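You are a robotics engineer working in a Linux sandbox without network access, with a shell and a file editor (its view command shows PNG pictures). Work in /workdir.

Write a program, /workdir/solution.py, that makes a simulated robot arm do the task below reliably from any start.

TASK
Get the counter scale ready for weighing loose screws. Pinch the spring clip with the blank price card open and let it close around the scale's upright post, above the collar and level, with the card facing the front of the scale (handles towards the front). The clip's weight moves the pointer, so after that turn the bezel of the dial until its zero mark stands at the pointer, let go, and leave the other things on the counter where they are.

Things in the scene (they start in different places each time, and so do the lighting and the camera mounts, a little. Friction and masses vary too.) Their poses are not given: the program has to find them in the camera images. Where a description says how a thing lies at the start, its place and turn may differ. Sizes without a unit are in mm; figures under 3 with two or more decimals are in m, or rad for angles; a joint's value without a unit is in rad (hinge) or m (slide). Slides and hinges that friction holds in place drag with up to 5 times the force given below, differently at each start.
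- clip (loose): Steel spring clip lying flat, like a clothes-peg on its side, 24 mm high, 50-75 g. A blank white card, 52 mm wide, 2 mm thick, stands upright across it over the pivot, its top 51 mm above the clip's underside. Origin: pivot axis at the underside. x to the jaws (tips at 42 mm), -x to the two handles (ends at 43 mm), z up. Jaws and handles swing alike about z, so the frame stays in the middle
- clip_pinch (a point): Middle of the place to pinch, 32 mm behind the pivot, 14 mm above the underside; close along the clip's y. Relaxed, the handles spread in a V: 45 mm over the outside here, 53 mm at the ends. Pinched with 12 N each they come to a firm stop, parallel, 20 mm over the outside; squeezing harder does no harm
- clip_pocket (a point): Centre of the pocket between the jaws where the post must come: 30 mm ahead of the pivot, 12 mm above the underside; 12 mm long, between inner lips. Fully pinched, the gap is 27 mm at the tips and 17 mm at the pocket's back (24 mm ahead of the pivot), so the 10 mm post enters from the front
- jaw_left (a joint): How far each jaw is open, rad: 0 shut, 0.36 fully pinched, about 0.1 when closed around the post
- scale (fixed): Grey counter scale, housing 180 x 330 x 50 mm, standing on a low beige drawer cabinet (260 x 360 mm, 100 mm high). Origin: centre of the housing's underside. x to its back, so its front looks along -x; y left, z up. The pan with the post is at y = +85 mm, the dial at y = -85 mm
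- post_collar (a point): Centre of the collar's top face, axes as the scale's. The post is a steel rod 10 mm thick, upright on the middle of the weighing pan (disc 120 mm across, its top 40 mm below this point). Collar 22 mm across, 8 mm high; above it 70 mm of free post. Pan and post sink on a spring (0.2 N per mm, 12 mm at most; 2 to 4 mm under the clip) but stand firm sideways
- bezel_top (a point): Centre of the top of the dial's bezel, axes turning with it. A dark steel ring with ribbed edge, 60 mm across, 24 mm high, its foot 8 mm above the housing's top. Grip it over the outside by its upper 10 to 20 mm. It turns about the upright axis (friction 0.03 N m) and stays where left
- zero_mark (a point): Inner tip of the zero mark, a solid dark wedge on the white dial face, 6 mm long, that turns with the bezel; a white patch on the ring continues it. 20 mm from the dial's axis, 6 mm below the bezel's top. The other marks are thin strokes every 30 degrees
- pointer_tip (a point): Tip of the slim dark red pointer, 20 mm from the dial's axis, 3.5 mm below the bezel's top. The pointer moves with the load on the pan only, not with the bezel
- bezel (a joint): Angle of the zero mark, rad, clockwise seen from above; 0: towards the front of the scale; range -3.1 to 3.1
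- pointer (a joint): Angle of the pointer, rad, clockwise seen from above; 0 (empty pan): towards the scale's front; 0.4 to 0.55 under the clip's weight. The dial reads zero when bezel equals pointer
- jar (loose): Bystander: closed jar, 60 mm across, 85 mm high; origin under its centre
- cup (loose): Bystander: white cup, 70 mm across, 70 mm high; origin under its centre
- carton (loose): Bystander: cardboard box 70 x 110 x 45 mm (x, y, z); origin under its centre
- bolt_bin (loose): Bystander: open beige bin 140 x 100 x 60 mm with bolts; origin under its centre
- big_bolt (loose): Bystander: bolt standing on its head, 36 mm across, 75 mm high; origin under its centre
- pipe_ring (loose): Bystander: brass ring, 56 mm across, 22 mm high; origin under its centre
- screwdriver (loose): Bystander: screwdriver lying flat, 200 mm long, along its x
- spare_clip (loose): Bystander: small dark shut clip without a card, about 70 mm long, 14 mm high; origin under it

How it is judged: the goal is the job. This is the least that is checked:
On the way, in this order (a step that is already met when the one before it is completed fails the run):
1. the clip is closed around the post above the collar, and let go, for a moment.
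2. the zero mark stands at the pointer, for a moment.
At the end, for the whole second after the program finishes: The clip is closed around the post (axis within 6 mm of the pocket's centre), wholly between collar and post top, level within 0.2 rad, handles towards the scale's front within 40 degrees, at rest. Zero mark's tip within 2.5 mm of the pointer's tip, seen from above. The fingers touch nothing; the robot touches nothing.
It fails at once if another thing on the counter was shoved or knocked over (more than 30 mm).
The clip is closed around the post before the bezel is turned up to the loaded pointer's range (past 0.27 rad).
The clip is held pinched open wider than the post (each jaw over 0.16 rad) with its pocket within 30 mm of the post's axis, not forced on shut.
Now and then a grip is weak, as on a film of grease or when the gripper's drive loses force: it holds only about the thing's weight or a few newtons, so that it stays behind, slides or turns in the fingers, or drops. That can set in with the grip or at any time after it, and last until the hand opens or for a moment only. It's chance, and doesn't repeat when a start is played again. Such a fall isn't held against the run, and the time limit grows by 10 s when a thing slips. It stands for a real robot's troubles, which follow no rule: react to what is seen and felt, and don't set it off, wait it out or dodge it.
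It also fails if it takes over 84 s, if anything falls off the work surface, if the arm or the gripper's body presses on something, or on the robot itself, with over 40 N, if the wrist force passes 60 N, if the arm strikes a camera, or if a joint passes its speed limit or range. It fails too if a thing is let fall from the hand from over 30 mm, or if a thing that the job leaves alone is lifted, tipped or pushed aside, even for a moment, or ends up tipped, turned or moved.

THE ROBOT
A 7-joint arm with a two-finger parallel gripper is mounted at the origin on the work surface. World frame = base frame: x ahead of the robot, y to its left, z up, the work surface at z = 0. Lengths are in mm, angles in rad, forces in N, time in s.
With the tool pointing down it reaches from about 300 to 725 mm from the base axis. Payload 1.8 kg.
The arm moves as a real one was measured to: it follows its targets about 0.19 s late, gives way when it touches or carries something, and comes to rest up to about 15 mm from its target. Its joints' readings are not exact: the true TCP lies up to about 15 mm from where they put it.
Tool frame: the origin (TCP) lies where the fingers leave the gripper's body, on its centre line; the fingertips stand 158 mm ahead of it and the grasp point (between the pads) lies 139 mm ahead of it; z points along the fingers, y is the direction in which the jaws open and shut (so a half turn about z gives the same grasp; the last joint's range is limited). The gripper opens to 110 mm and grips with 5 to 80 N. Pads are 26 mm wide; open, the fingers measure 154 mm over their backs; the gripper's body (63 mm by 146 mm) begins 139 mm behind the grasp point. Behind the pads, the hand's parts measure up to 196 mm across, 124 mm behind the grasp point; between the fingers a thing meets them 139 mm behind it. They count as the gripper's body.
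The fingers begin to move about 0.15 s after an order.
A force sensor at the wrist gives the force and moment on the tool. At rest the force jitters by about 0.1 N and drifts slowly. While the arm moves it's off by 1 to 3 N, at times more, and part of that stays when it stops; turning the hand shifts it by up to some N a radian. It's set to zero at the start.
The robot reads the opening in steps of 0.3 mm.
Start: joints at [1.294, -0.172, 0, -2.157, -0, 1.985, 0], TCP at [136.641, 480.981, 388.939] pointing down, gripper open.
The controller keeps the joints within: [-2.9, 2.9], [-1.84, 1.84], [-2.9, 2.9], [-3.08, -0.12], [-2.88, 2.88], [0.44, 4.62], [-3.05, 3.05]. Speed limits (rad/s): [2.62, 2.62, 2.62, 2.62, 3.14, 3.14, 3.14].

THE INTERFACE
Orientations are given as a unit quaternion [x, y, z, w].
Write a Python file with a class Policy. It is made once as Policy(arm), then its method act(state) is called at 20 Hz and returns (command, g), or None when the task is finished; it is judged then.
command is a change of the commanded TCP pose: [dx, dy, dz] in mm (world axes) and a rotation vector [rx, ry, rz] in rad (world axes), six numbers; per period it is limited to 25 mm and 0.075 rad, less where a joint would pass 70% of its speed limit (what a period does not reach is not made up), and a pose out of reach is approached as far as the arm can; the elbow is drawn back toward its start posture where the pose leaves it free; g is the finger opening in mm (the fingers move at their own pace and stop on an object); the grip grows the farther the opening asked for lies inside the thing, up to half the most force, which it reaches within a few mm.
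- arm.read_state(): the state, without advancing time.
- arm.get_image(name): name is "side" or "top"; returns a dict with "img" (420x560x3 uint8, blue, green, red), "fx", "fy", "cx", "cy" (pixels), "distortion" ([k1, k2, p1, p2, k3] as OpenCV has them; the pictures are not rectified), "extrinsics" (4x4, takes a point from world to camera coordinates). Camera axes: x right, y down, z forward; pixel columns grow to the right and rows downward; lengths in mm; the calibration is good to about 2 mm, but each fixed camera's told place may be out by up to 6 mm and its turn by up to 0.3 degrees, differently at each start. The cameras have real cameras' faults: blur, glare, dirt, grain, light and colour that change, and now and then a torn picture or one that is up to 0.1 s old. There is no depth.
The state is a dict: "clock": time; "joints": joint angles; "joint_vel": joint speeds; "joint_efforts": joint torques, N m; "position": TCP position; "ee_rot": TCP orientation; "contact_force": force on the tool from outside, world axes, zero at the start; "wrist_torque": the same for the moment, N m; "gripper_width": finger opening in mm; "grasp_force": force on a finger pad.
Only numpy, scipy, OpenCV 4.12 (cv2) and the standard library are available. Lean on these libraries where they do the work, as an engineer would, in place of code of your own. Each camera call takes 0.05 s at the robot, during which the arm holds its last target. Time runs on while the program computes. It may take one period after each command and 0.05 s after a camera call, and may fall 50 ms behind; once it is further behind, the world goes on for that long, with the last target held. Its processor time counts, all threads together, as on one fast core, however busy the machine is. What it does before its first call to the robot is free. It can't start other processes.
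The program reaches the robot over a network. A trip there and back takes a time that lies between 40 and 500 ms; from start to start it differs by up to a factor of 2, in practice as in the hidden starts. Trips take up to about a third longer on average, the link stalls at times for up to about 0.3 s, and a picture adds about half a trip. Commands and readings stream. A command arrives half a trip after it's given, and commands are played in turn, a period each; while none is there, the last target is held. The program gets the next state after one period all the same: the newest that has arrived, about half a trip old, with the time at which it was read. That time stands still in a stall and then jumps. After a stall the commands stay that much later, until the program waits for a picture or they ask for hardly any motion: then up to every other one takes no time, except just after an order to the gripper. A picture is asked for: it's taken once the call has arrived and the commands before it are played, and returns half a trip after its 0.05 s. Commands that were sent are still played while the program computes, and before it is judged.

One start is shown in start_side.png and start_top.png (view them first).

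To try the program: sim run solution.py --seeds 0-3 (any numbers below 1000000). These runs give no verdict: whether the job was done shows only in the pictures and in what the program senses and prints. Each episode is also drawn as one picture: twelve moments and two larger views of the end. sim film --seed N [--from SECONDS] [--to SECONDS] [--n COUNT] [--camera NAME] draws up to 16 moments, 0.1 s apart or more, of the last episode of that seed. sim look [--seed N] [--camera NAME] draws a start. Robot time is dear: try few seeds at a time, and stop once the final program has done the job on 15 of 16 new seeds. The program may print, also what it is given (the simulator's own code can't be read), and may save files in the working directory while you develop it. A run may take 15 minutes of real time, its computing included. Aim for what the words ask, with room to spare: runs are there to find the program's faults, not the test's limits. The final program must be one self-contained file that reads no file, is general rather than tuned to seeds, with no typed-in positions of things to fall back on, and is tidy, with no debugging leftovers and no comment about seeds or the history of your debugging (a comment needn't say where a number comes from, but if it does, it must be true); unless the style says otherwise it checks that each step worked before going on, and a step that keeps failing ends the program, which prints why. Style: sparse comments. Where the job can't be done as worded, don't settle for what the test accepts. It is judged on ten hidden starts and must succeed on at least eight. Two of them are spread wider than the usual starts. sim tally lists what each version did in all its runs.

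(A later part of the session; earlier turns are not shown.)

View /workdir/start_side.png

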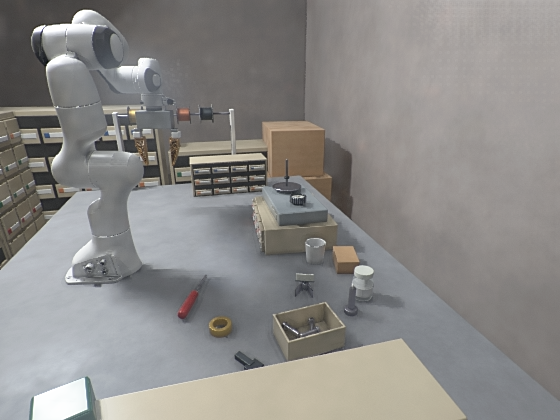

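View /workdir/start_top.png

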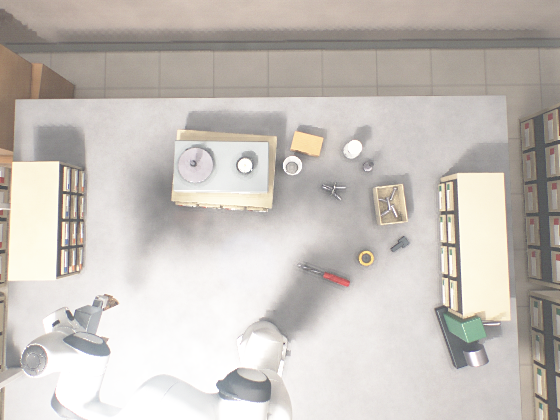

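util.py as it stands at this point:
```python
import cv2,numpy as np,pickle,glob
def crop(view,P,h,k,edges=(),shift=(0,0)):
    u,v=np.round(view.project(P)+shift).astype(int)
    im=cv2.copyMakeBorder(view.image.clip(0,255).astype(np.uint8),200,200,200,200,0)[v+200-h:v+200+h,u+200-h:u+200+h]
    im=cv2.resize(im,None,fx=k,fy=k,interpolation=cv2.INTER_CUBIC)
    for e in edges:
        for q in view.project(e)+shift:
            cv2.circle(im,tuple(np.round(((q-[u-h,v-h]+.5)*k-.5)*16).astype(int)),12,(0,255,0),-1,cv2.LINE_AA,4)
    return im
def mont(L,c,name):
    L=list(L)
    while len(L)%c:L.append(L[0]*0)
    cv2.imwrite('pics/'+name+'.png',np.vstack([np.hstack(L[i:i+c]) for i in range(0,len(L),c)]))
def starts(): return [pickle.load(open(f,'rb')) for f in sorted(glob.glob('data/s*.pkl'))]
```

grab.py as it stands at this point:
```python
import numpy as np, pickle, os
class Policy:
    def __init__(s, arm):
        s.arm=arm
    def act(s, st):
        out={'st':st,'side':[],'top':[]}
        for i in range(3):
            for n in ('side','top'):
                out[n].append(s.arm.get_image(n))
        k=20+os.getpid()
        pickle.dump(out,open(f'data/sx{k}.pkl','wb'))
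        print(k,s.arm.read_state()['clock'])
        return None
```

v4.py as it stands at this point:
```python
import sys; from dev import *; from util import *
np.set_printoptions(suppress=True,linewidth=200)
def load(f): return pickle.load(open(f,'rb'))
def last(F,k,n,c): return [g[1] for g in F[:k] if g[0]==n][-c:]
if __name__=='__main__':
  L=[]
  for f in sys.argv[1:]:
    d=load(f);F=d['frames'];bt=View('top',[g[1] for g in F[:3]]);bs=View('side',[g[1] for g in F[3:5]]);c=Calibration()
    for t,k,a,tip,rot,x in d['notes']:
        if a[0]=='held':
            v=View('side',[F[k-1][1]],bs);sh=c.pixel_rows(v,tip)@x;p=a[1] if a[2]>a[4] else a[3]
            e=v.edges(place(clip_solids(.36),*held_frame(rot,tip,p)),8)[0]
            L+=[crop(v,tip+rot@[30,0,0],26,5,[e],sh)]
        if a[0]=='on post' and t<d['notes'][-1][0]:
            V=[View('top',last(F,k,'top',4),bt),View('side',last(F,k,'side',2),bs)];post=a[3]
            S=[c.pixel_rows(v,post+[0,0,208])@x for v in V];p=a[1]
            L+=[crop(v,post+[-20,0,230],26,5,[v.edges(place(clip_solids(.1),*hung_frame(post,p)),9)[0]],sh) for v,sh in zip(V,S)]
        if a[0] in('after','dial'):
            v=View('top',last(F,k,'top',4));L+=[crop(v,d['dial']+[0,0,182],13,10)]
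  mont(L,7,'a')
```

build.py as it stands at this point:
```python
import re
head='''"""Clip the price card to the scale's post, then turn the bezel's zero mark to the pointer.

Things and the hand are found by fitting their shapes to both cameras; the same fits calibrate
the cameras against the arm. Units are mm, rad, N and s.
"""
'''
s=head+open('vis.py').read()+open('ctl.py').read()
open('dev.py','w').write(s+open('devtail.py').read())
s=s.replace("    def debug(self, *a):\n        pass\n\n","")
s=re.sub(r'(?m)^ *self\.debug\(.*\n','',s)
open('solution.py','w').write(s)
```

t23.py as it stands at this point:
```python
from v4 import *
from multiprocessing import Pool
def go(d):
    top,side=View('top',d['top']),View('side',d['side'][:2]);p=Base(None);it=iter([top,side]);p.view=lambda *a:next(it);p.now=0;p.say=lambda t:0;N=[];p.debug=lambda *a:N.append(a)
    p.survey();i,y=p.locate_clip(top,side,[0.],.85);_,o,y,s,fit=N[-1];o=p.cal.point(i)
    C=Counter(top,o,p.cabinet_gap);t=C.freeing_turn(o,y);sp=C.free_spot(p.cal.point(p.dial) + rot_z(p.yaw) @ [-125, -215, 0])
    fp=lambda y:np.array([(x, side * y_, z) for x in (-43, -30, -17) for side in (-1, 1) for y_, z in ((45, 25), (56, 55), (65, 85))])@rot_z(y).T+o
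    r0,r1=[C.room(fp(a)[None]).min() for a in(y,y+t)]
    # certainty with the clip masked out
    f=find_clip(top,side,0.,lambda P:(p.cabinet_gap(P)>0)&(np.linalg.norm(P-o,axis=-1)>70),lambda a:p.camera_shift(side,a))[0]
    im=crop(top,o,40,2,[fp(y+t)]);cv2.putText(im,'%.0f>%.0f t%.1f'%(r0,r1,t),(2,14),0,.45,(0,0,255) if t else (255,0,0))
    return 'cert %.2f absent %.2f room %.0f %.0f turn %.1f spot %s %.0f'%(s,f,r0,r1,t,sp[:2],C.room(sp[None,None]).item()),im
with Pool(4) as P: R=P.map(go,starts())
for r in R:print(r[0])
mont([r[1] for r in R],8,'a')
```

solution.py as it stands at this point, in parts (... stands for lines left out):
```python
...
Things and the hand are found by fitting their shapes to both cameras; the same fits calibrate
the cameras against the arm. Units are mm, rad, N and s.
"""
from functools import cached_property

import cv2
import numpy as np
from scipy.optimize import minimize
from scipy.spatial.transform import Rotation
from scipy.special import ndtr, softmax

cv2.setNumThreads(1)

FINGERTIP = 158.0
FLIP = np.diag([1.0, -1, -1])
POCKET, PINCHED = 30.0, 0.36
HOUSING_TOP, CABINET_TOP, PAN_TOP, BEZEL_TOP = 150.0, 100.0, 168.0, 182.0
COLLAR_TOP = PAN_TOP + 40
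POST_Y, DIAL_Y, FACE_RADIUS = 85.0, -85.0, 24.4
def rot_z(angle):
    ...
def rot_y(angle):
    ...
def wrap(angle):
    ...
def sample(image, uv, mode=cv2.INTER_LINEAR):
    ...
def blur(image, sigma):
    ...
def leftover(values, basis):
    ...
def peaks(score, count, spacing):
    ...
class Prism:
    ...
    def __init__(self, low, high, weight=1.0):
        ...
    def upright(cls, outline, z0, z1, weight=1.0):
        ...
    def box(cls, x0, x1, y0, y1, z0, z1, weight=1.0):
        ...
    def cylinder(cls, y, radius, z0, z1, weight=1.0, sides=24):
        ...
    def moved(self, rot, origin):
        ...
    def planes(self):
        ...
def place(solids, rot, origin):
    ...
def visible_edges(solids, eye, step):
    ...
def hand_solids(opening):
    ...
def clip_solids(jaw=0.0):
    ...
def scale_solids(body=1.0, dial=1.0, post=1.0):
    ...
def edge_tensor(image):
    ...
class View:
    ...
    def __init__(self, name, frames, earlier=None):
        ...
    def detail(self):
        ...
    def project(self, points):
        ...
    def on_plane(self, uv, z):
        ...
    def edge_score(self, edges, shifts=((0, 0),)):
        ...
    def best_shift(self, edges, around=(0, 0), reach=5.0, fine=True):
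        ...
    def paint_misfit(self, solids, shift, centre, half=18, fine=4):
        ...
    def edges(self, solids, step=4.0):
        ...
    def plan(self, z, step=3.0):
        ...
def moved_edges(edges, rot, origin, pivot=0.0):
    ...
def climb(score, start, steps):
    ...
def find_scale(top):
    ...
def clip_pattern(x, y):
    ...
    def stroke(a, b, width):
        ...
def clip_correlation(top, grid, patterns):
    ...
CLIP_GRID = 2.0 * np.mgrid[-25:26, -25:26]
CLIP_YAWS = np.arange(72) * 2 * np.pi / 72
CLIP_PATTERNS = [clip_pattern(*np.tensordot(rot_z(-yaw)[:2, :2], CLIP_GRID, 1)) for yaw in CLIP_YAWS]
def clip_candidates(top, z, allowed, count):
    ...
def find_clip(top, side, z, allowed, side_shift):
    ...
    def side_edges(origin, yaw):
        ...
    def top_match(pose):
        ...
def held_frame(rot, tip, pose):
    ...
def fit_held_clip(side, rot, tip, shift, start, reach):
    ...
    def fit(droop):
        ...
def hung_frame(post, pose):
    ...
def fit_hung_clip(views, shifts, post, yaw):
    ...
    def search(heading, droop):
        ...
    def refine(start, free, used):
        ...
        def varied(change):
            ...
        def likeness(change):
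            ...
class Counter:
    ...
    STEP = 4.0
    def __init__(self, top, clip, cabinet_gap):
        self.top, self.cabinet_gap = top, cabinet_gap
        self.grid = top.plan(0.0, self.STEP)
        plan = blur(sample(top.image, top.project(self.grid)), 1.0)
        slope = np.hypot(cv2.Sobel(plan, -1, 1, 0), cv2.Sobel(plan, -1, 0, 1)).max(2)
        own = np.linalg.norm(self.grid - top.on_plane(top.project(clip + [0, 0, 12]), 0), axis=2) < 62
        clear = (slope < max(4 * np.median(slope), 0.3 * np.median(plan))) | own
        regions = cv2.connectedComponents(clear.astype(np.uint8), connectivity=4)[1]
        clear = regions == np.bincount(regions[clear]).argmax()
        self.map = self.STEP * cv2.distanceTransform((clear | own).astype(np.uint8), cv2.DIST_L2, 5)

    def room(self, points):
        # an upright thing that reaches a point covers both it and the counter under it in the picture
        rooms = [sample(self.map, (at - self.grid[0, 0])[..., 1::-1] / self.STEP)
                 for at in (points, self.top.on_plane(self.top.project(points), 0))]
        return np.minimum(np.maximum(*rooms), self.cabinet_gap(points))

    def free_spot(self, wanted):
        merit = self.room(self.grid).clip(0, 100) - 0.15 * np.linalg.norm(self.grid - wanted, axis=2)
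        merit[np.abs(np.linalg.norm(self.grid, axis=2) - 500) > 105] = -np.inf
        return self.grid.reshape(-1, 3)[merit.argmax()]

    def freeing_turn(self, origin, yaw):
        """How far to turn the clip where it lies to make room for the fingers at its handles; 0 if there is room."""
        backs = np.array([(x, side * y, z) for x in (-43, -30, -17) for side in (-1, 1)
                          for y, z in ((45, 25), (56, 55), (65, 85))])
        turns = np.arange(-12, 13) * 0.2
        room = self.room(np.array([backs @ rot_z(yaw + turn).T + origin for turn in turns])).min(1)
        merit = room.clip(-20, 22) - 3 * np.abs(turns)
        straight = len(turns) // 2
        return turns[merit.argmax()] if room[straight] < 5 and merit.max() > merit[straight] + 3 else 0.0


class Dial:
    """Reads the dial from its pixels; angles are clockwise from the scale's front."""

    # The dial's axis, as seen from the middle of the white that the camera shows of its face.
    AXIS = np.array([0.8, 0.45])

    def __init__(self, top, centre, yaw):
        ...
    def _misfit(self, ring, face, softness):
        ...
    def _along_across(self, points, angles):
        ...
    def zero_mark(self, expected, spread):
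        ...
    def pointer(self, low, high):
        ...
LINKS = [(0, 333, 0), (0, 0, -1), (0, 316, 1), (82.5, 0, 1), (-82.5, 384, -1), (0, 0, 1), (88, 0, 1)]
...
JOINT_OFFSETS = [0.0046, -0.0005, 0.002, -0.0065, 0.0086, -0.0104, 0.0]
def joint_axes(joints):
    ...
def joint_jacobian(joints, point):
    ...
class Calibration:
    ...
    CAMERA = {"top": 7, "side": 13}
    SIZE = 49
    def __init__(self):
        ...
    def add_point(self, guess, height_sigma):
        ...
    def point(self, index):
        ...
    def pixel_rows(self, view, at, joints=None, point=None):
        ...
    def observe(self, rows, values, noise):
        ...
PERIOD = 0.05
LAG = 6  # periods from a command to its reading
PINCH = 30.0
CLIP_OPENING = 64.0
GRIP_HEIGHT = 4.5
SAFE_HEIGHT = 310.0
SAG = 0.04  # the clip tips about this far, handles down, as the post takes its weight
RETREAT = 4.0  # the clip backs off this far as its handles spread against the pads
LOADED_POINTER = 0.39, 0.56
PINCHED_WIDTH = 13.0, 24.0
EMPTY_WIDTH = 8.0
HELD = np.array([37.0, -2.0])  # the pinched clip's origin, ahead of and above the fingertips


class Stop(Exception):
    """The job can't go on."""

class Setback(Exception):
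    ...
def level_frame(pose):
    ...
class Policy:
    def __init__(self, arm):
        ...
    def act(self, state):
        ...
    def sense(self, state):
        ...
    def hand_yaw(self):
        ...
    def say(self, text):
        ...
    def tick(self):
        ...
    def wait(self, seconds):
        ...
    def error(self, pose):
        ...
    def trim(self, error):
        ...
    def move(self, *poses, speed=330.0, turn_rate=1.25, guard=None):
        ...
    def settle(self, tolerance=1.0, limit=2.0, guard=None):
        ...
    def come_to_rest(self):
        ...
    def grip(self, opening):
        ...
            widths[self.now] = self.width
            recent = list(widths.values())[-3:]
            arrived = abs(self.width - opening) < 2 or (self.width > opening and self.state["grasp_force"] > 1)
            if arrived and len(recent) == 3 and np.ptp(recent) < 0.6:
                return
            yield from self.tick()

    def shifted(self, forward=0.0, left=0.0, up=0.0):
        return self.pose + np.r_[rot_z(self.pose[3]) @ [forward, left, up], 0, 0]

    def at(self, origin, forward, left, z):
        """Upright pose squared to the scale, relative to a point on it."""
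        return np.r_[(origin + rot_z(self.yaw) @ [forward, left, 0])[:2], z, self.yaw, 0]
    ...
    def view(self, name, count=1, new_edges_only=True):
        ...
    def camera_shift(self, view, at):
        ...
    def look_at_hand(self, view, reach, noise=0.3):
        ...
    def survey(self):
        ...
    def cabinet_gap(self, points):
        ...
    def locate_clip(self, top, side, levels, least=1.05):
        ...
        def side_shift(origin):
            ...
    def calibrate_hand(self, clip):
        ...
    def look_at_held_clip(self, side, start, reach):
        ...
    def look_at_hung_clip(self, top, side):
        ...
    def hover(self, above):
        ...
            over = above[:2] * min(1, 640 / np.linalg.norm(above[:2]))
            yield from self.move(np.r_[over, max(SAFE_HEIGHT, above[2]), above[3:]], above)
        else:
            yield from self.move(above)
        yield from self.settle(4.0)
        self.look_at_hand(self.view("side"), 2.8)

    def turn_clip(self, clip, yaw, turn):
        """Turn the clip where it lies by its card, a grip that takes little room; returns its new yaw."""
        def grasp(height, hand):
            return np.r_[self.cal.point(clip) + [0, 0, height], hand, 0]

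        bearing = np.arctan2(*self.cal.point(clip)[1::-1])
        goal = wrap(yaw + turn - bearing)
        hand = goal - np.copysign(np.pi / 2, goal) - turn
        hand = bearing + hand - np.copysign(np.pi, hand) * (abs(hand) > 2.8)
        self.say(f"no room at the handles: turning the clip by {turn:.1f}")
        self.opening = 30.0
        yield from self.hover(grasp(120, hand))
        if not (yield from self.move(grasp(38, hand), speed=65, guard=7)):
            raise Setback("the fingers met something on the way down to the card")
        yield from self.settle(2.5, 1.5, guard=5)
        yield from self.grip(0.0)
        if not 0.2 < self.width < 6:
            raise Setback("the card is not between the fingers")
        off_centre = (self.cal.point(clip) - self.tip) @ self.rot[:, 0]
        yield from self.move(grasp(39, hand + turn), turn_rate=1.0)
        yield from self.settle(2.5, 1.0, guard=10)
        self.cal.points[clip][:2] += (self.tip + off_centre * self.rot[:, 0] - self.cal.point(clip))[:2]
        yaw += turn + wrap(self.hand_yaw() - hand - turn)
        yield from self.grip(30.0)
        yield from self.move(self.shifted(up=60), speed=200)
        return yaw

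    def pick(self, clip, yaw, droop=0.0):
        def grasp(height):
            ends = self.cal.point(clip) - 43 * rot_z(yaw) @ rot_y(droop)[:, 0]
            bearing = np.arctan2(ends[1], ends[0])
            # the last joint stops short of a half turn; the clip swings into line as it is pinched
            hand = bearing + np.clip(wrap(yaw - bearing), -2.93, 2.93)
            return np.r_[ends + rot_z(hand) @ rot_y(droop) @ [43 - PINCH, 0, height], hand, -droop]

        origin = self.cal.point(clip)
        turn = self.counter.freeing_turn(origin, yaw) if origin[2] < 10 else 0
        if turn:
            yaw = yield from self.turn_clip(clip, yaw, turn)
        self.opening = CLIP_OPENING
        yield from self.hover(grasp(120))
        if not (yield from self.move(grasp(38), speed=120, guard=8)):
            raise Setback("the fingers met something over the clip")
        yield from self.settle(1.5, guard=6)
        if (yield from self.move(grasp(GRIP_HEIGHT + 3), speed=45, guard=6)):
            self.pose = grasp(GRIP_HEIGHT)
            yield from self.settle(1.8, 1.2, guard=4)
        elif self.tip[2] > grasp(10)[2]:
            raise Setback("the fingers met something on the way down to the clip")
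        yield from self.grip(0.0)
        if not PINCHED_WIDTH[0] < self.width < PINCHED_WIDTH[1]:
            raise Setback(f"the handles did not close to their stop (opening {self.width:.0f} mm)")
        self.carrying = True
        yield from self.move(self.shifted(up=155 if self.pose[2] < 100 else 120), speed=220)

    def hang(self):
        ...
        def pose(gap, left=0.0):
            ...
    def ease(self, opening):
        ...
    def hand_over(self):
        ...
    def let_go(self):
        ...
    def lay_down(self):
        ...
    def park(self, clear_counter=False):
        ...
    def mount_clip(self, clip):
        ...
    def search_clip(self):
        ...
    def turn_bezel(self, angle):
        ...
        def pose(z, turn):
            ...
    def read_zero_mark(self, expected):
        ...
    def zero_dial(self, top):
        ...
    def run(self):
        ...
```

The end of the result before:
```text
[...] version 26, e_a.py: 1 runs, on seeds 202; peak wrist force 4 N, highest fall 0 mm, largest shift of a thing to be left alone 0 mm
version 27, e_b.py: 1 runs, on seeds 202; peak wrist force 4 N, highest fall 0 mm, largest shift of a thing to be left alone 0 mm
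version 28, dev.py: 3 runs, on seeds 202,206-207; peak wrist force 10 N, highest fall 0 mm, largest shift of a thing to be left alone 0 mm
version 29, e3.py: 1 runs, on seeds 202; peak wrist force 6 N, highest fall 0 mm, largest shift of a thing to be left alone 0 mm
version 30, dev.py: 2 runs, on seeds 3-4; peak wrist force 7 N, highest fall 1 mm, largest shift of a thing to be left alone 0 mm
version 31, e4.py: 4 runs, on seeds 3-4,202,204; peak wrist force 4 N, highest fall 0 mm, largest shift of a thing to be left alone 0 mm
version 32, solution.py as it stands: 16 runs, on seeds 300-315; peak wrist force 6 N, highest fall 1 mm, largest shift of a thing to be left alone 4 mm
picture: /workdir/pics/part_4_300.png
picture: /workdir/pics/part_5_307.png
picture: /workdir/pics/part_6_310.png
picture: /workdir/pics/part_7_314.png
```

```bash
cd /workdir && for s in 300 307 310 314; do sim look --seed $s --camera top; done; python3 - <<'E'
import cv2,numpy as np,glob
for f in sorted(glob.glob('pics/part_[4-7]_3*'))+sorted(glob.glob('pics/look_*')): print(f,cv2.imread(f).shape)
E
```

```text
picture: /workdir/pics/look_4.png
picture: /workdir/pics/look_5.png
picture: /workdir/pics/look_6.png
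picture: /workdir/pics/look_7.png
pics/part_4_300.png (450, 1200, 3)
pics/part_5_307.png (450, 1200, 3)
pics/part_6_310.png (450, 1200, 3)
pics/part_7_314.png (450, 1200, 3)
pics/look_1.png (420, 560, 3)
pics/look_2.png (420, 560, 3)
pics/look_3.png (420, 560, 3)
pics/look_4.png (420, 560, 3)
pics/look_5.png (420, 560, 3)
pics/look_6.png (420, 560, 3)
pics/look_7.png (420, 560, 3)
```

```bash
cd /workdir && python3 - <<'E'
import cv2,numpy as np,glob
R=[]
for f in sorted(glob.glob('pics/part_[4-7]_3*')):
    im=cv2.imread(f);a,b=im[:,:600],im[:,600:]
    a,b=[x[120:300,290:480].astype(np.float32) for x in(a,b)]
    b2=b*np.median(a/(b+1e-3),(0,1));d=128+2*(cv2.GaussianBlur(b2-a,(0,0),.6))
    R.append(np.vstack([cv2.resize(x.clip(0,255).astype(np.uint8),None,fx=2.2,fy=2.2,interpolation=cv2.INTER_CUBIC) for x in(a,b,d)]))
cv2.imwrite('pics/a.png',np.hstack(R))
E
```

View /workdir/pics/a.png

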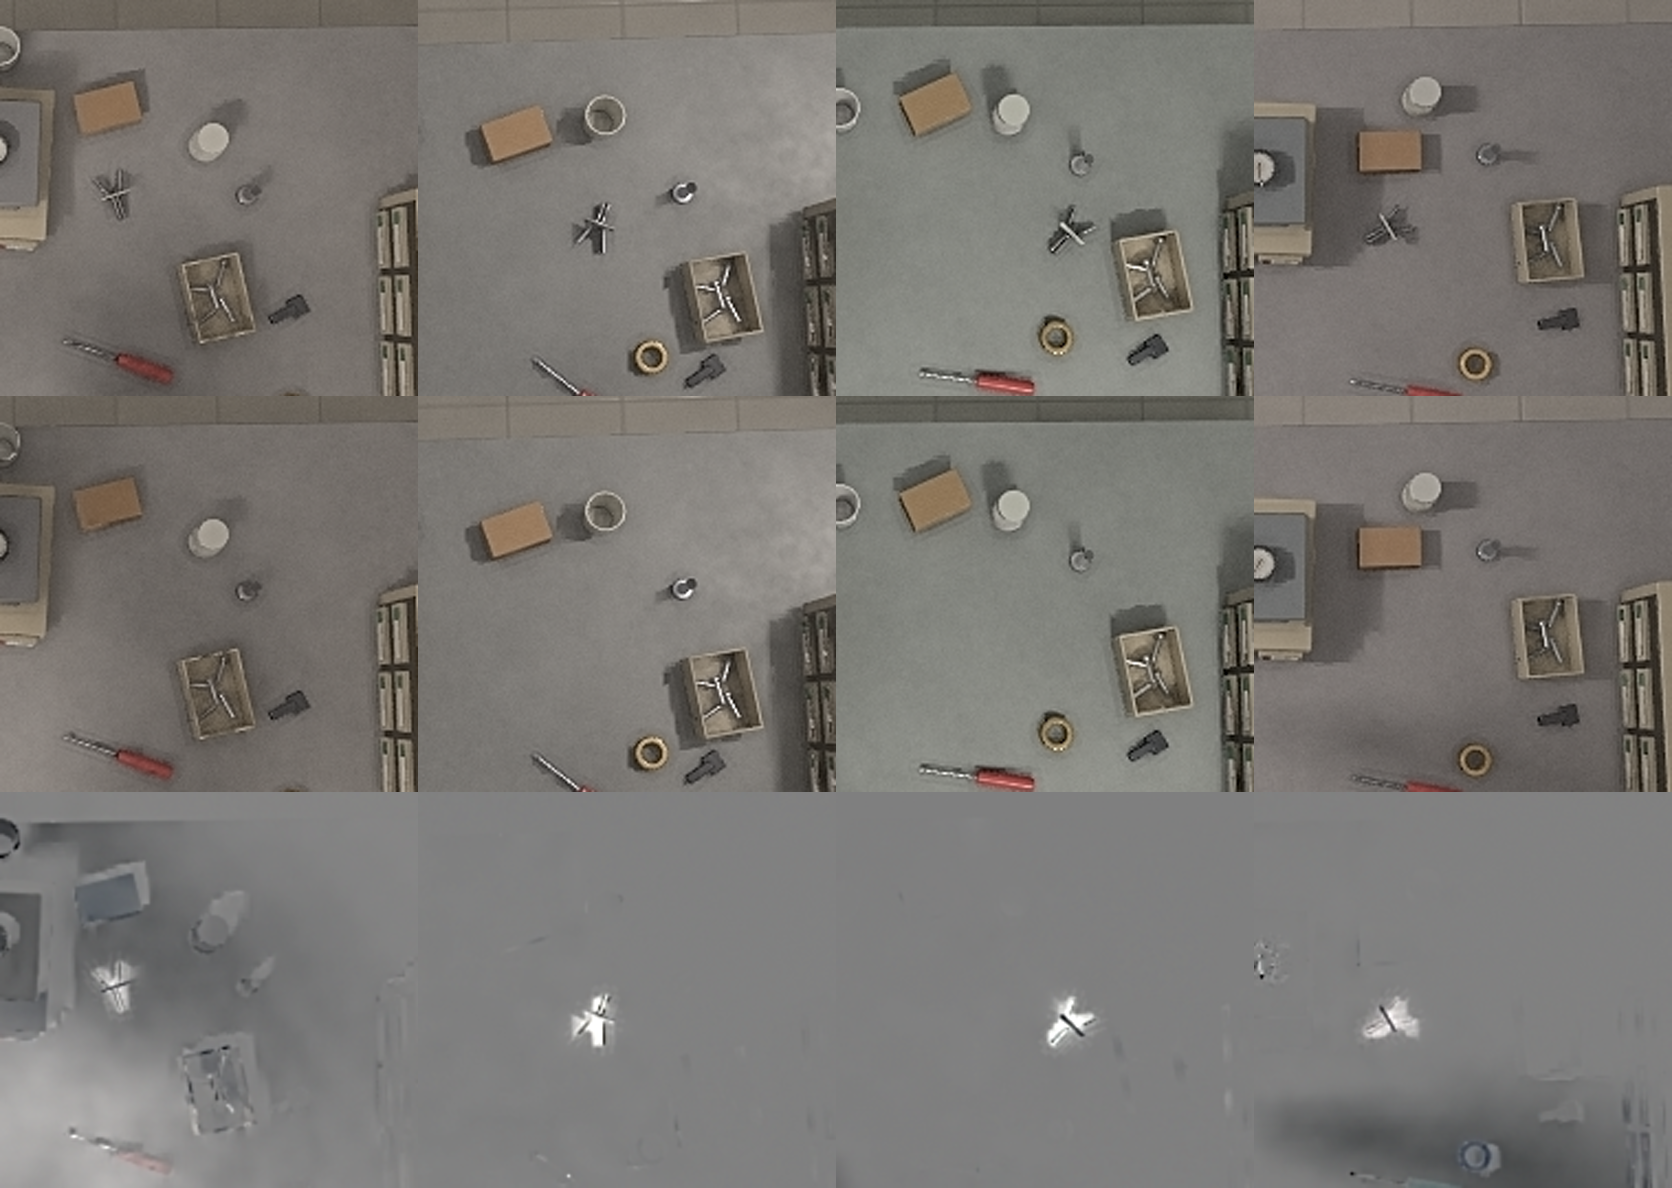

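```bash
cd /workdir && for s in 301 302 303 304 305 306 308 309 311 312 313 315; do sim film --seed $s --from 0 --to 70 --n 2 --camera top >/dev/null; done; python3 - <<'E'
import cv2,numpy as np,glob
from util import mont
R=[]
for s in (301,302,303,304,305,306,308,309,311,312,313,315):
    im=cv2.imread(glob.glob('pics/part_*_%d.png'%s)[-1]);a,b=im[:,:600],im[:,600:]
    a,b=[np.log(x[110:340,230:490].astype(np.float32)+10) for x in(a,b)]
    d=b-a;d=cv2.GaussianBlur(d,(0,0),.6)-cv2.GaussianBlur(d,(0,0),5)
    x=cv2.resize((128+400*d).clip(0,255).astype(np.uint8),None,fx=1.6,fy=1.6,interpolation=cv2.INTER_CUBIC);cv2.putText(x,str(s),(3,18),0,.7,(0,0,255),2);R.append(x)
mont(R,4,'a')
E
```

View /workdir/pics/a.png

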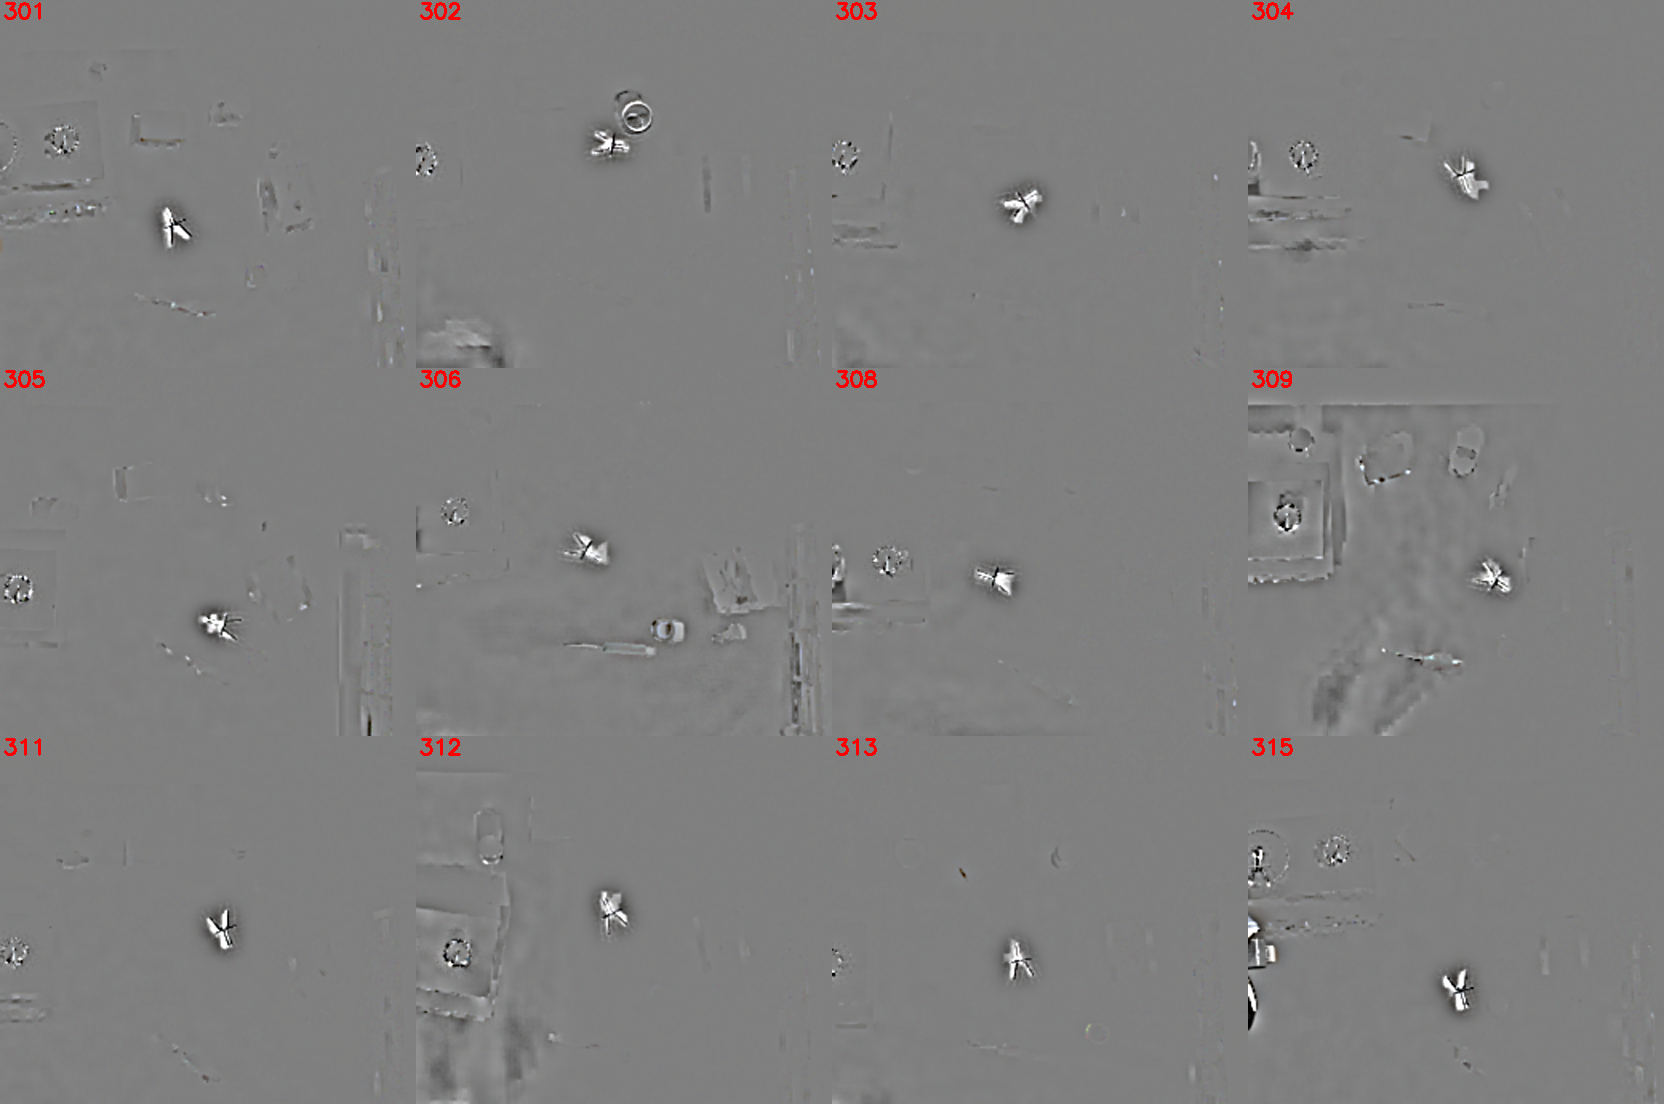

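```bash
cd /workdir && sim run grab.py --seeds 302,300,307,314 | tail -1; sim film --seed 302 --from 9 --to 24 --n 16 --camera side; python3 - <<'E'
from v4 import *
import glob,os
L=[]
for f in sorted(glob.glob('data/sx*.pkl'),key=os.path.getmtime)[-4:]:
    d=load(f);top,side=View('top',d['top']),View('side',d['side'][:2]);p=Base(None);it=iter([top,side]);p.view=lambda *a:next(it);p.now=0;p.say=lambda t:0
    p.survey();i,y=p.locate_clip(top,side,[0.],.85);o=p.cal.point(i);C=Counter(top,o,p.cabinet_gap);print(f,o,y)
    fp=np.array([(x, s * y_, z) for x in (-43, -30, -17) for s in (-1, 1) for y_, z in ((45, 25), (56, 55), (65, 85))])@rot_z(y).T+o
    bl=C.grid[(C.map==0)&(np.linalg.norm(C.grid-o,axis=2)<130)]
    L+=[crop(top,o,36,5),crop(top,o,36,5,[fp]),crop(top,o,36,5,[bl]),crop(side,o+[0,0,20],36,5)]
mont(L,4,'a')
E
```

View /workdir/pics/a.png

```text
4 run
picture: /workdir/pics/part_20_302.png
data/sx4565.pkl [ 546.10501628 -253.65158032   -0.04215449] 2.086685241801052
data/sx4564.pkl [ 578.98623693 -312.48471391   -0.04276291] 5.882129435102564
data/sx4563.pkl [ 608.46893426 -197.92760543    0.01524428] 3.4618061712076935
data/sx4559.pkl [ 657.12762501 -267.59351982    0.02659688] 4.515505843196065
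```

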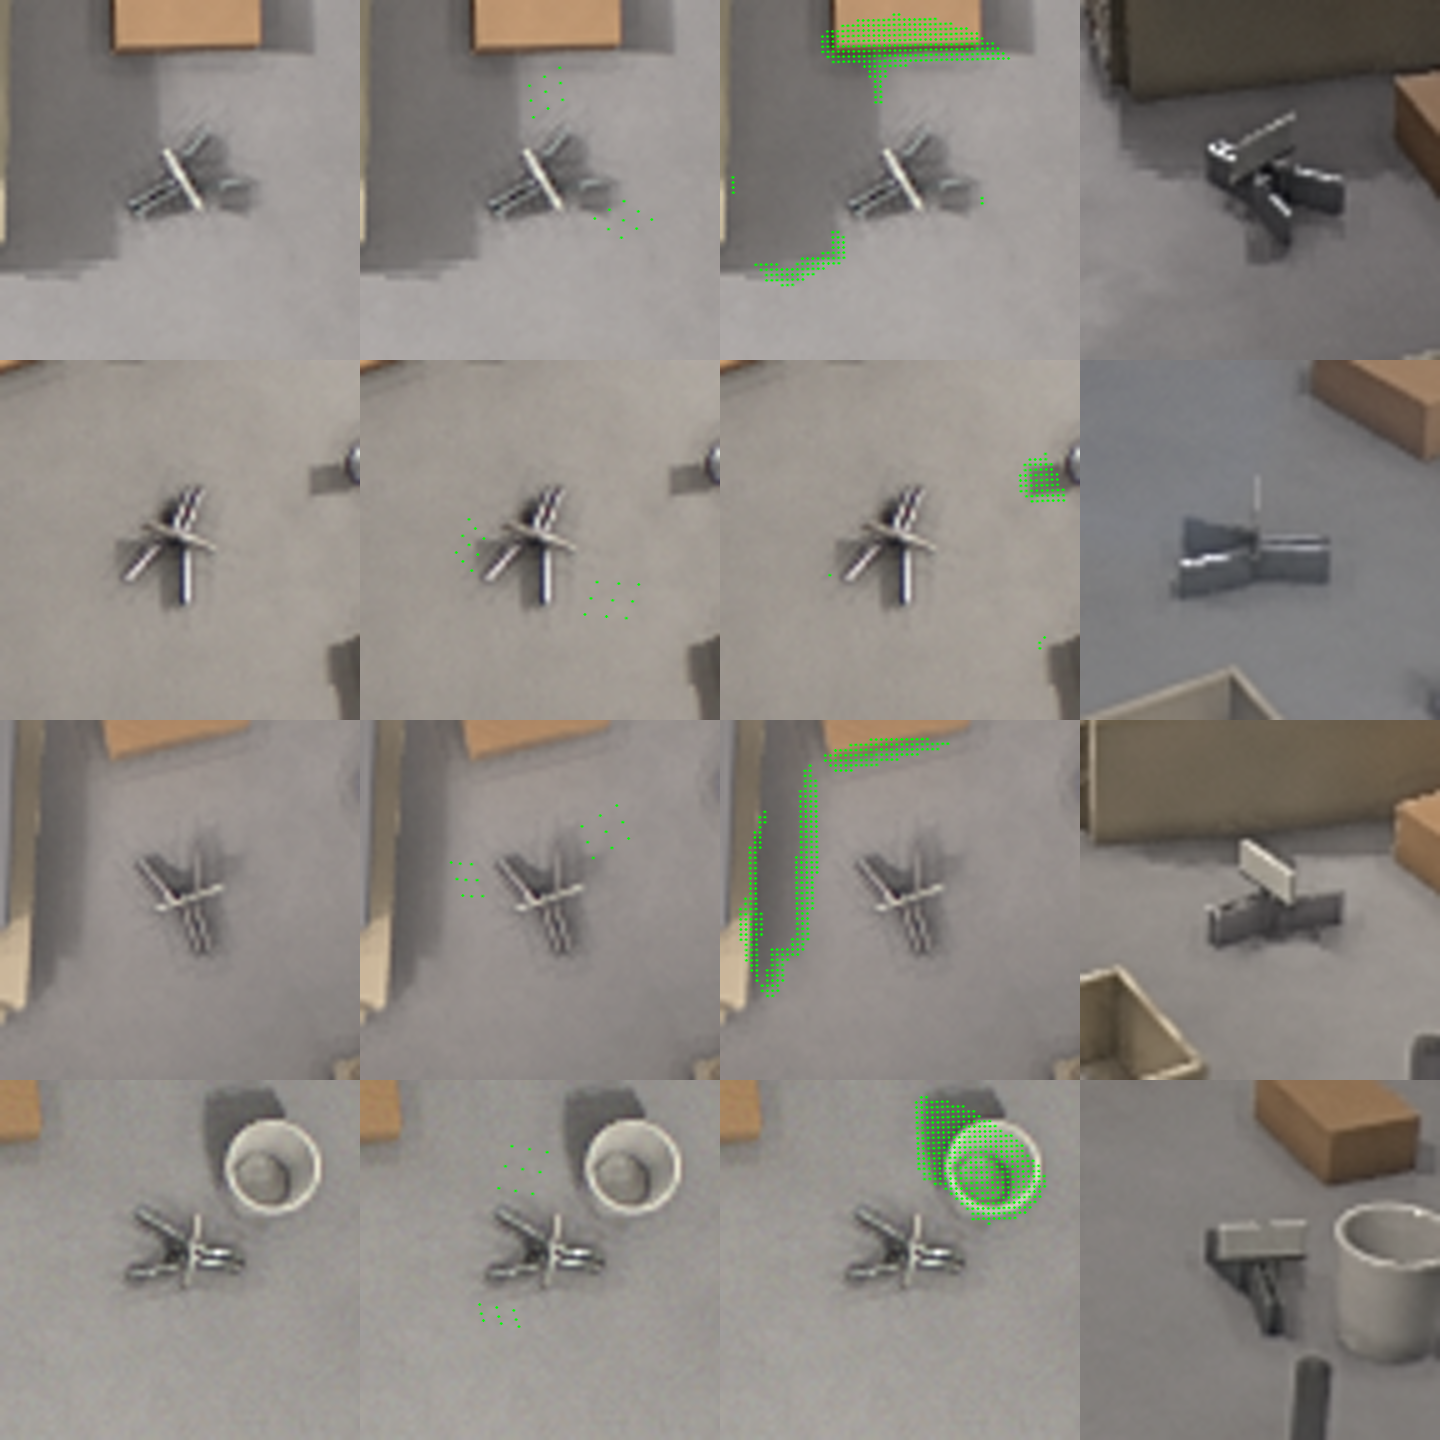

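```bash
cd /workdir && cat > t33.py <<'E'
from v4 import *
for f in sys.argv[1:]:
    d=load(f);G=[n for n in d['notes'] if n[2][0]=='grip']
    if not G: continue
    t1=G[0][0];p0=G[0][3];b=np.arctan2(p0[1],p0[0]);L=[l for l in d['log'] if t1<=l[0]['clock']<t1+4];out=[]
    for z in (8,15,30,50,70,90):
        l=next((l for l in L if l[2][2]>z),None)
        if l: out.append(((l[2]-p0)@rot_z(b))[:2].round().astype(int).tolist())
    print(f[-16:],'r %.0f'%np.hypot(*p0[:2]),out)
E
python3 t33.py runs/*.pkl old/r2244*.pkl
```

```text
226382_28316.pkl r 597 [[4, 0], [5, 0], [7, 1], [9, 2], [9, 2], [10, 2]]
226498_30189.pkl r 598 [[2, 0], [5, 0], [6, 1], [8, 1], [9, 2], [9, 2]]
/r226602_524.pkl r 665 [[6, 0], [10, 0], [11, 0], [14, 1], [15, 1], [15, 1]]
r226715_3448.pkl r 503 [[5, 0], [8, 0], [11, 0], [12, 0], [14, 1], [14, 1]]
r227581_1180.pkl r 629 [[5, 0], [8, 0], [12, 1], [14, 1], [15, 1], [15, 2]]
r227593_1179.pkl r 571 [[5, 0], [8, 0], [10, -1], [12, -1], [13, -1], [13, -1]]
r227787_5579.pkl r 629 [[5, 0], [8, 0], [12, 1], [14, 1], [15, 1], [15, 2]]
r227788_5578.pkl r 585 [[5, 0], [9, 0], [12, 0], [14, 0], [14, 0], [15, 0]]
227931_10298.pkl r 629 [[6, 0], [8, 0], [11, 1], [13, 1], [15, 1], [15, 2]]
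227998_12829.pkl r 630 [[5, 0], [8, 0], [12, 1], [14, 1], [15, 1], [15, 1]]
228752_15635.pkl r 629 [[5, 0], [9, 0], [13, 1], [14, 1], [15, 1], [15, 1]]
228757_15637.pkl r 552 [[3, 0], [5, 0], [7, 1], [9, 2], [10, 2], [10, 2]]
228769_15633.pkl r 570 [[5, 0], [8, 0], [11, 0], [13, 0], [14, 0], [14, -1]]
228908_21229.pkl r 629 [[5, 0], [9, 0], [11, 1], [14, 1], [15, 1], [15, 1]]
228983_23592.pkl r 602 [[4, 0], [6, 1], [7, 1], [9, 1], [9, 2], [10, 2]]
228984_23593.pkl r 704 [[4, 0], [8, 0], [11, 0], [13, 1], [14, 1], [14, 1]]
229069_27737.pkl r 629 [[5, 0], [8, 0], [12, 1], [14, 1], [15, 1], [15, 1]]
229070_27736.pkl r 585 [[6, 0], [8, 0], [11, 0], [13, 0], [14, 0], [15, -1]]
229070_27739.pkl r 603 [[3, 0], [5, 0], [7, 1], [9, 1], [9, 2], [9, 2]]
229072_27740.pkl r 703 [[5, 0], [8, 0], [11, 0], [13, 1], [14, 1], [14, 1]]
224419_29089.pkl r 434 [[5, 0], [7, 0], [8, 1], [10, 1], [12, 2], [13, 3]]
224420_29094.pkl r 703 [[4, 0], [9, 0], [12, 0], [13, 1], [14, 1], [14, 1]]
224421_29090.pkl r 560 [[5, 0], [9, 0], [12, 0], [13, 0], [14, 0], [14, 0]]
224440_29088.pkl r 477 [[5, 0], [7, 1], [10, 1], [12, 2], [13, 2], [14, 3]]
r224492_2036.pkl r 604 [[5, 0], [9, 0], [11, 1], [13, 1], [14, 1], [14, 2]]
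r224493_2039.pkl r 571 [[5, 0], [8, 0], [10, 1], [13, 1], [13, 1], [14, 2]]
r224497_2044.pkl r 611 [[5, 0], [9, 0], [13, -1], [14, -1], [14, -1], [14, -1]]
```

```bash
cd /workdir && cp solution.py old/solution_v32.txt && python3 - <<'E'
v=open('vis.py').read();c=open('ctl.py').read()
a=v.index("        own = np.linalg.norm(self.grid");b=v.index("    def room(")
v=v[:a]+'''        own = np.linalg.norm(self.grid - top.on_plane(top.project(clip + [0, 0, 12]), 0), axis=2) < 62
        outlines = (slope > max(4 * np.median(slope), 0.3 * np.median(plan))) & ~own
        regions = label(~outlines)[0]
        things = binary_opening(regions != np.bincount(regions[~outlines]).argmax(), np.ones((2, 2))) & ~own
        # the clip and its shadow mask whatever comes very near, so a thing at the mask's rim may reach into it
        rim = things & binary_dilation(own)
        if rim.any():
            things |= own & (self.STEP * distance_transform_edt(~rim) < 18)
        self.map = np.float32(self.STEP * (distance_transform_edt(~things) - distance_transform_edt(things)))

'''+v[b:]
a=v.index("    def freeing_turn");b=v.index("class Dial")
v=v[:a]+'''    def way_out(self, origin, yaw):
        """A slide of the clip that makes room to pinch it; None if there is room, or no better place."""
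        def both_sides(points):
            return np.array([(x, side * y, z) for x, y, z in points for side in (-1, 1)]) @ rot_z(yaw).T + origin

        finger_backs = [(x, y, z) for x in (-43, -30, -17) for y, z in ((45, 25), (56, 55), (65, 85))]
        needed = both_sides(finger_backs + [(38, 21, 0)])
        outline = both_sides([(-44, 26, 0), (-22, 18, 0), (0, 26, 0), (22, 7, 0), (42, 5, 0)])
        slides = np.array([[rot_z(turn) @ [length, 0, 0] for length in range(0, 121, 8)]
                           for turn in np.arange(36) * np.pi / 18])
        room, passing = (self.room(slides.reshape(-1, 1, 3) + points).reshape(*slides.shape[:2], -1)
                         for points in (needed, outline))
        squeeze = np.maximum.accumulate((passing[0, 0].clip(None, 12) - passing).max(2).clip(0), 1)
        stretch = (np.abs(np.linalg.norm(origin + slides, axis=2) - 520) - 160).clip(0)
        merit = room.min(2).clip(None, 18) - 2 * squeeze - 0.3 * stretch - 0.05 * np.linalg.norm(slides, axis=2)
        if room[0, 0].min() < 4 and merit.max() > merit[0, 0] + 3:
            return slides.reshape(-1, 3)[merit.argmax()]
        return None


'''+v[b:]
v=v.replace("from scipy.optimize","from scipy.ndimage import binary_dilation, binary_opening, distance_transform_edt, label\nfrom scipy.optimize")
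open('vis.py','w').write(v)

a=c.index("    def turn_clip");b=c.index("    def pick(")
c=c[:a]+'''    def slide_clip(self, clip, yaw, slide):
        """Move the clip over the counter by its card, a grip that takes little room."""
        origin = self.cal.point(clip)
        bearing = np.arctan2(origin[1], origin[0])
        hand = bearing + (yaw - bearing) % np.pi - np.pi / 2

        def grasp(height, shift=0.0):
            return np.r_[origin + shift + [0, 0, height], hand, 0]

        self.say(f"no room to pinch the clip: sliding it by {slide[:2].round()}")
        self.opening = 32.0
        yield from self.hover(grasp(120))
        if not (yield from self.move(grasp(38), speed=65, guard=7)):
            raise Setback("the fingers met something on the way down to the card")
        yield from self.settle(2.0, 1.5, guard=5)
        yield from self.grip(0.0)
        self.debug('card', self.width, self.state['grasp_force'], self.error(self.pose), self.force)
        off_centre = (self.cal.point(clip) - self.tip) @ self.rot[:, 0]
        if not CARD_WIDTH[0] < self.width < CARD_WIDTH[1]:
            raise Setback("the card is not between the fingers")
        if not (yield from self.move(grasp(39, slide), speed=55, guard=12)):
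            raise Setback("the clip met something as it slid")
        yield from self.settle(4.0, 0.8, guard=10)
        self.debug('card slid', self.width, self.state['grasp_force'], self.error(self.pose), self.force)
        if self.width < CARD_WIDTH[0]:
            raise Setback("the card slipped from the fingers")
        self.cal.points[clip][:2] += (self.tip + off_centre * self.rot[:, 0] - self.cal.point(clip))[:2]
        yield from self.grip(32.0)
        yield from self.lift(60)

'''+c[b:]
c=c.replace('''        turn = self.counter.freeing_turn(origin, yaw) if origin[2] < 10 else 0
        if turn:
            yaw = yield from self.turn_clip(clip, yaw, turn)
''','''        slide = self.counter.way_out(origin, yaw) if origin[2] < 10 else None
        if slide is not None:
            yield from self.slide_clip(clip, yaw, slide)
''')
c=c.replace("        yield from self.move(self.shifted(up=155 if self.pose[2] < 100 else 120), speed=220)","        yield from self.lift(155 if self.pose[2] < 100 else 120)")
c=c.replace('''    def shifted(self''','''    def lift(self, height):
        """Go straight up. Left to itself, the arm swings outward as it turns from sinking to rising."""
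        inward = np.r_[-12 * self.pose[:2] / np.linalg.norm(self.pose[:2]), 0, 0, 0]
        yield from self.move(self.shifted(up=25) + 0.8 * inward, self.shifted(up=height) + inward, speed=180)

    def shifted(self''')
c=c.replace("EMPTY_WIDTH = 8.0","CARD_WIDTH = 0.2, 6.0\nEMPTY_WIDTH = 8.0")
open('ctl.py','w').write(c)
t=open('t23.py').read()
a=t.index("    C=Counter");b=t.index("with Pool")
t=t[:a]+'''    C=Counter(top,o,p.cabinet_gap);t=C.way_out(o,y);sp=C.free_spot(p.cal.point(p.dial) + rot_z(p.yaw) @ [-125, -215, 0]);s=np.zeros(3) if t is None else t
    fp=np.array([(x, side * y_, z) for x in (-43, -30, -17) for side in (-1, 1) for y_, z in ((45, 25), (56, 55), (65, 85))]+[(38,21,0),(38,-21,0)])@rot_z(y).T+o
    r0,r1=[C.room((fp+a)[None]).min() for a in(0,s)]
    im=crop(top,o,44,2,[fp+s,o+np.linspace(0,1,10)[:,None]*s]);cv2.putText(im,'%.0f>%.0f'%(r0,r1),(2,14),0,.45,(0,0,255) if s.any() else (255,0,0))
    return '%.0f>%.0f %s spot %.0f'%(r0,r1,s[:2].round(),C.room(sp[None,None]).item()),im
'''+t[b:].replace("8,'a'","9,'a'")
open('t23.py','w').write(t)
E
python3 build.py; python3 t23.py | paste - - - - 
```

View /workdir/pics/a.png

```text
46>46 [0. 0.] spot 102	48>48 [0. 0.] spot 103	59>59 [0. 0.] spot 101	9>9 [0. 0.] spot 100
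75>75 [0. 0.] spot 103	58>58 [0. 0.] spot 100	44>44 [0. 0.] spot 105	18>18 [0. 0.] spot 100
67>67 [0. 0.] spot 100	47>47 [0. 0.] spot 101	100>100 [0. 0.] spot 100	78>78 [0. 0.] spot 109
36>36 [0. 0.] spot 101	44>44 [0. 0.] spot 100	45>45 [0. 0.] spot 108	-3>20 [-25. -21.] spot 106
52>52 [0. 0.] spot 106	-23>20 [17. 95.] spot 100	68>68 [0. 0.] spot 107	0>20 [16. 28.] spot 105
5>5 [0. 0.] spot 100	46>46 [0. 0.] spot 104	-8>19 [-26.  31.] spot 100	-1>21 [ -0. -24.] spot 100
95>95 [0. 0.] spot 101	-5>19 [28. 16.] spot 104	115>115 [0. 0.] spot 100	79>79 [0. 0.] spot 109
11>11 [0. 0.] spot 109	-7>18 [47.  8.] spot 100	-1>19 [32.  0.] spot 100	14>14 [0. 0.] spot 101
7>7 [0. 0.] spot 106	-8>18 [-12. -21.] spot 100	58>58 [0. 0.] spot 108	-5>20 [-16. -28.] spot 100
90>90 [0. 0.] spot 100	84>84 [0. 0.] spot 100	90>90 [0. 0.] spot 108	28>28 [0. 0.] spot 106
30>30 [0. 0.] spot 117	43>43 [0. 0.] spot 100	20>20 [0. 0.] spot 100	9>9 [0. 0.] spot 109
-21>19 [-24. -42.] spot 100	81>81 [0. 0.] spot 100	59>59 [0. 0.] spot 103	93>93 [0. 0.] spot 107
53>53 [0. 0.] spot 107	24>24 [0. 0.] spot 114
```

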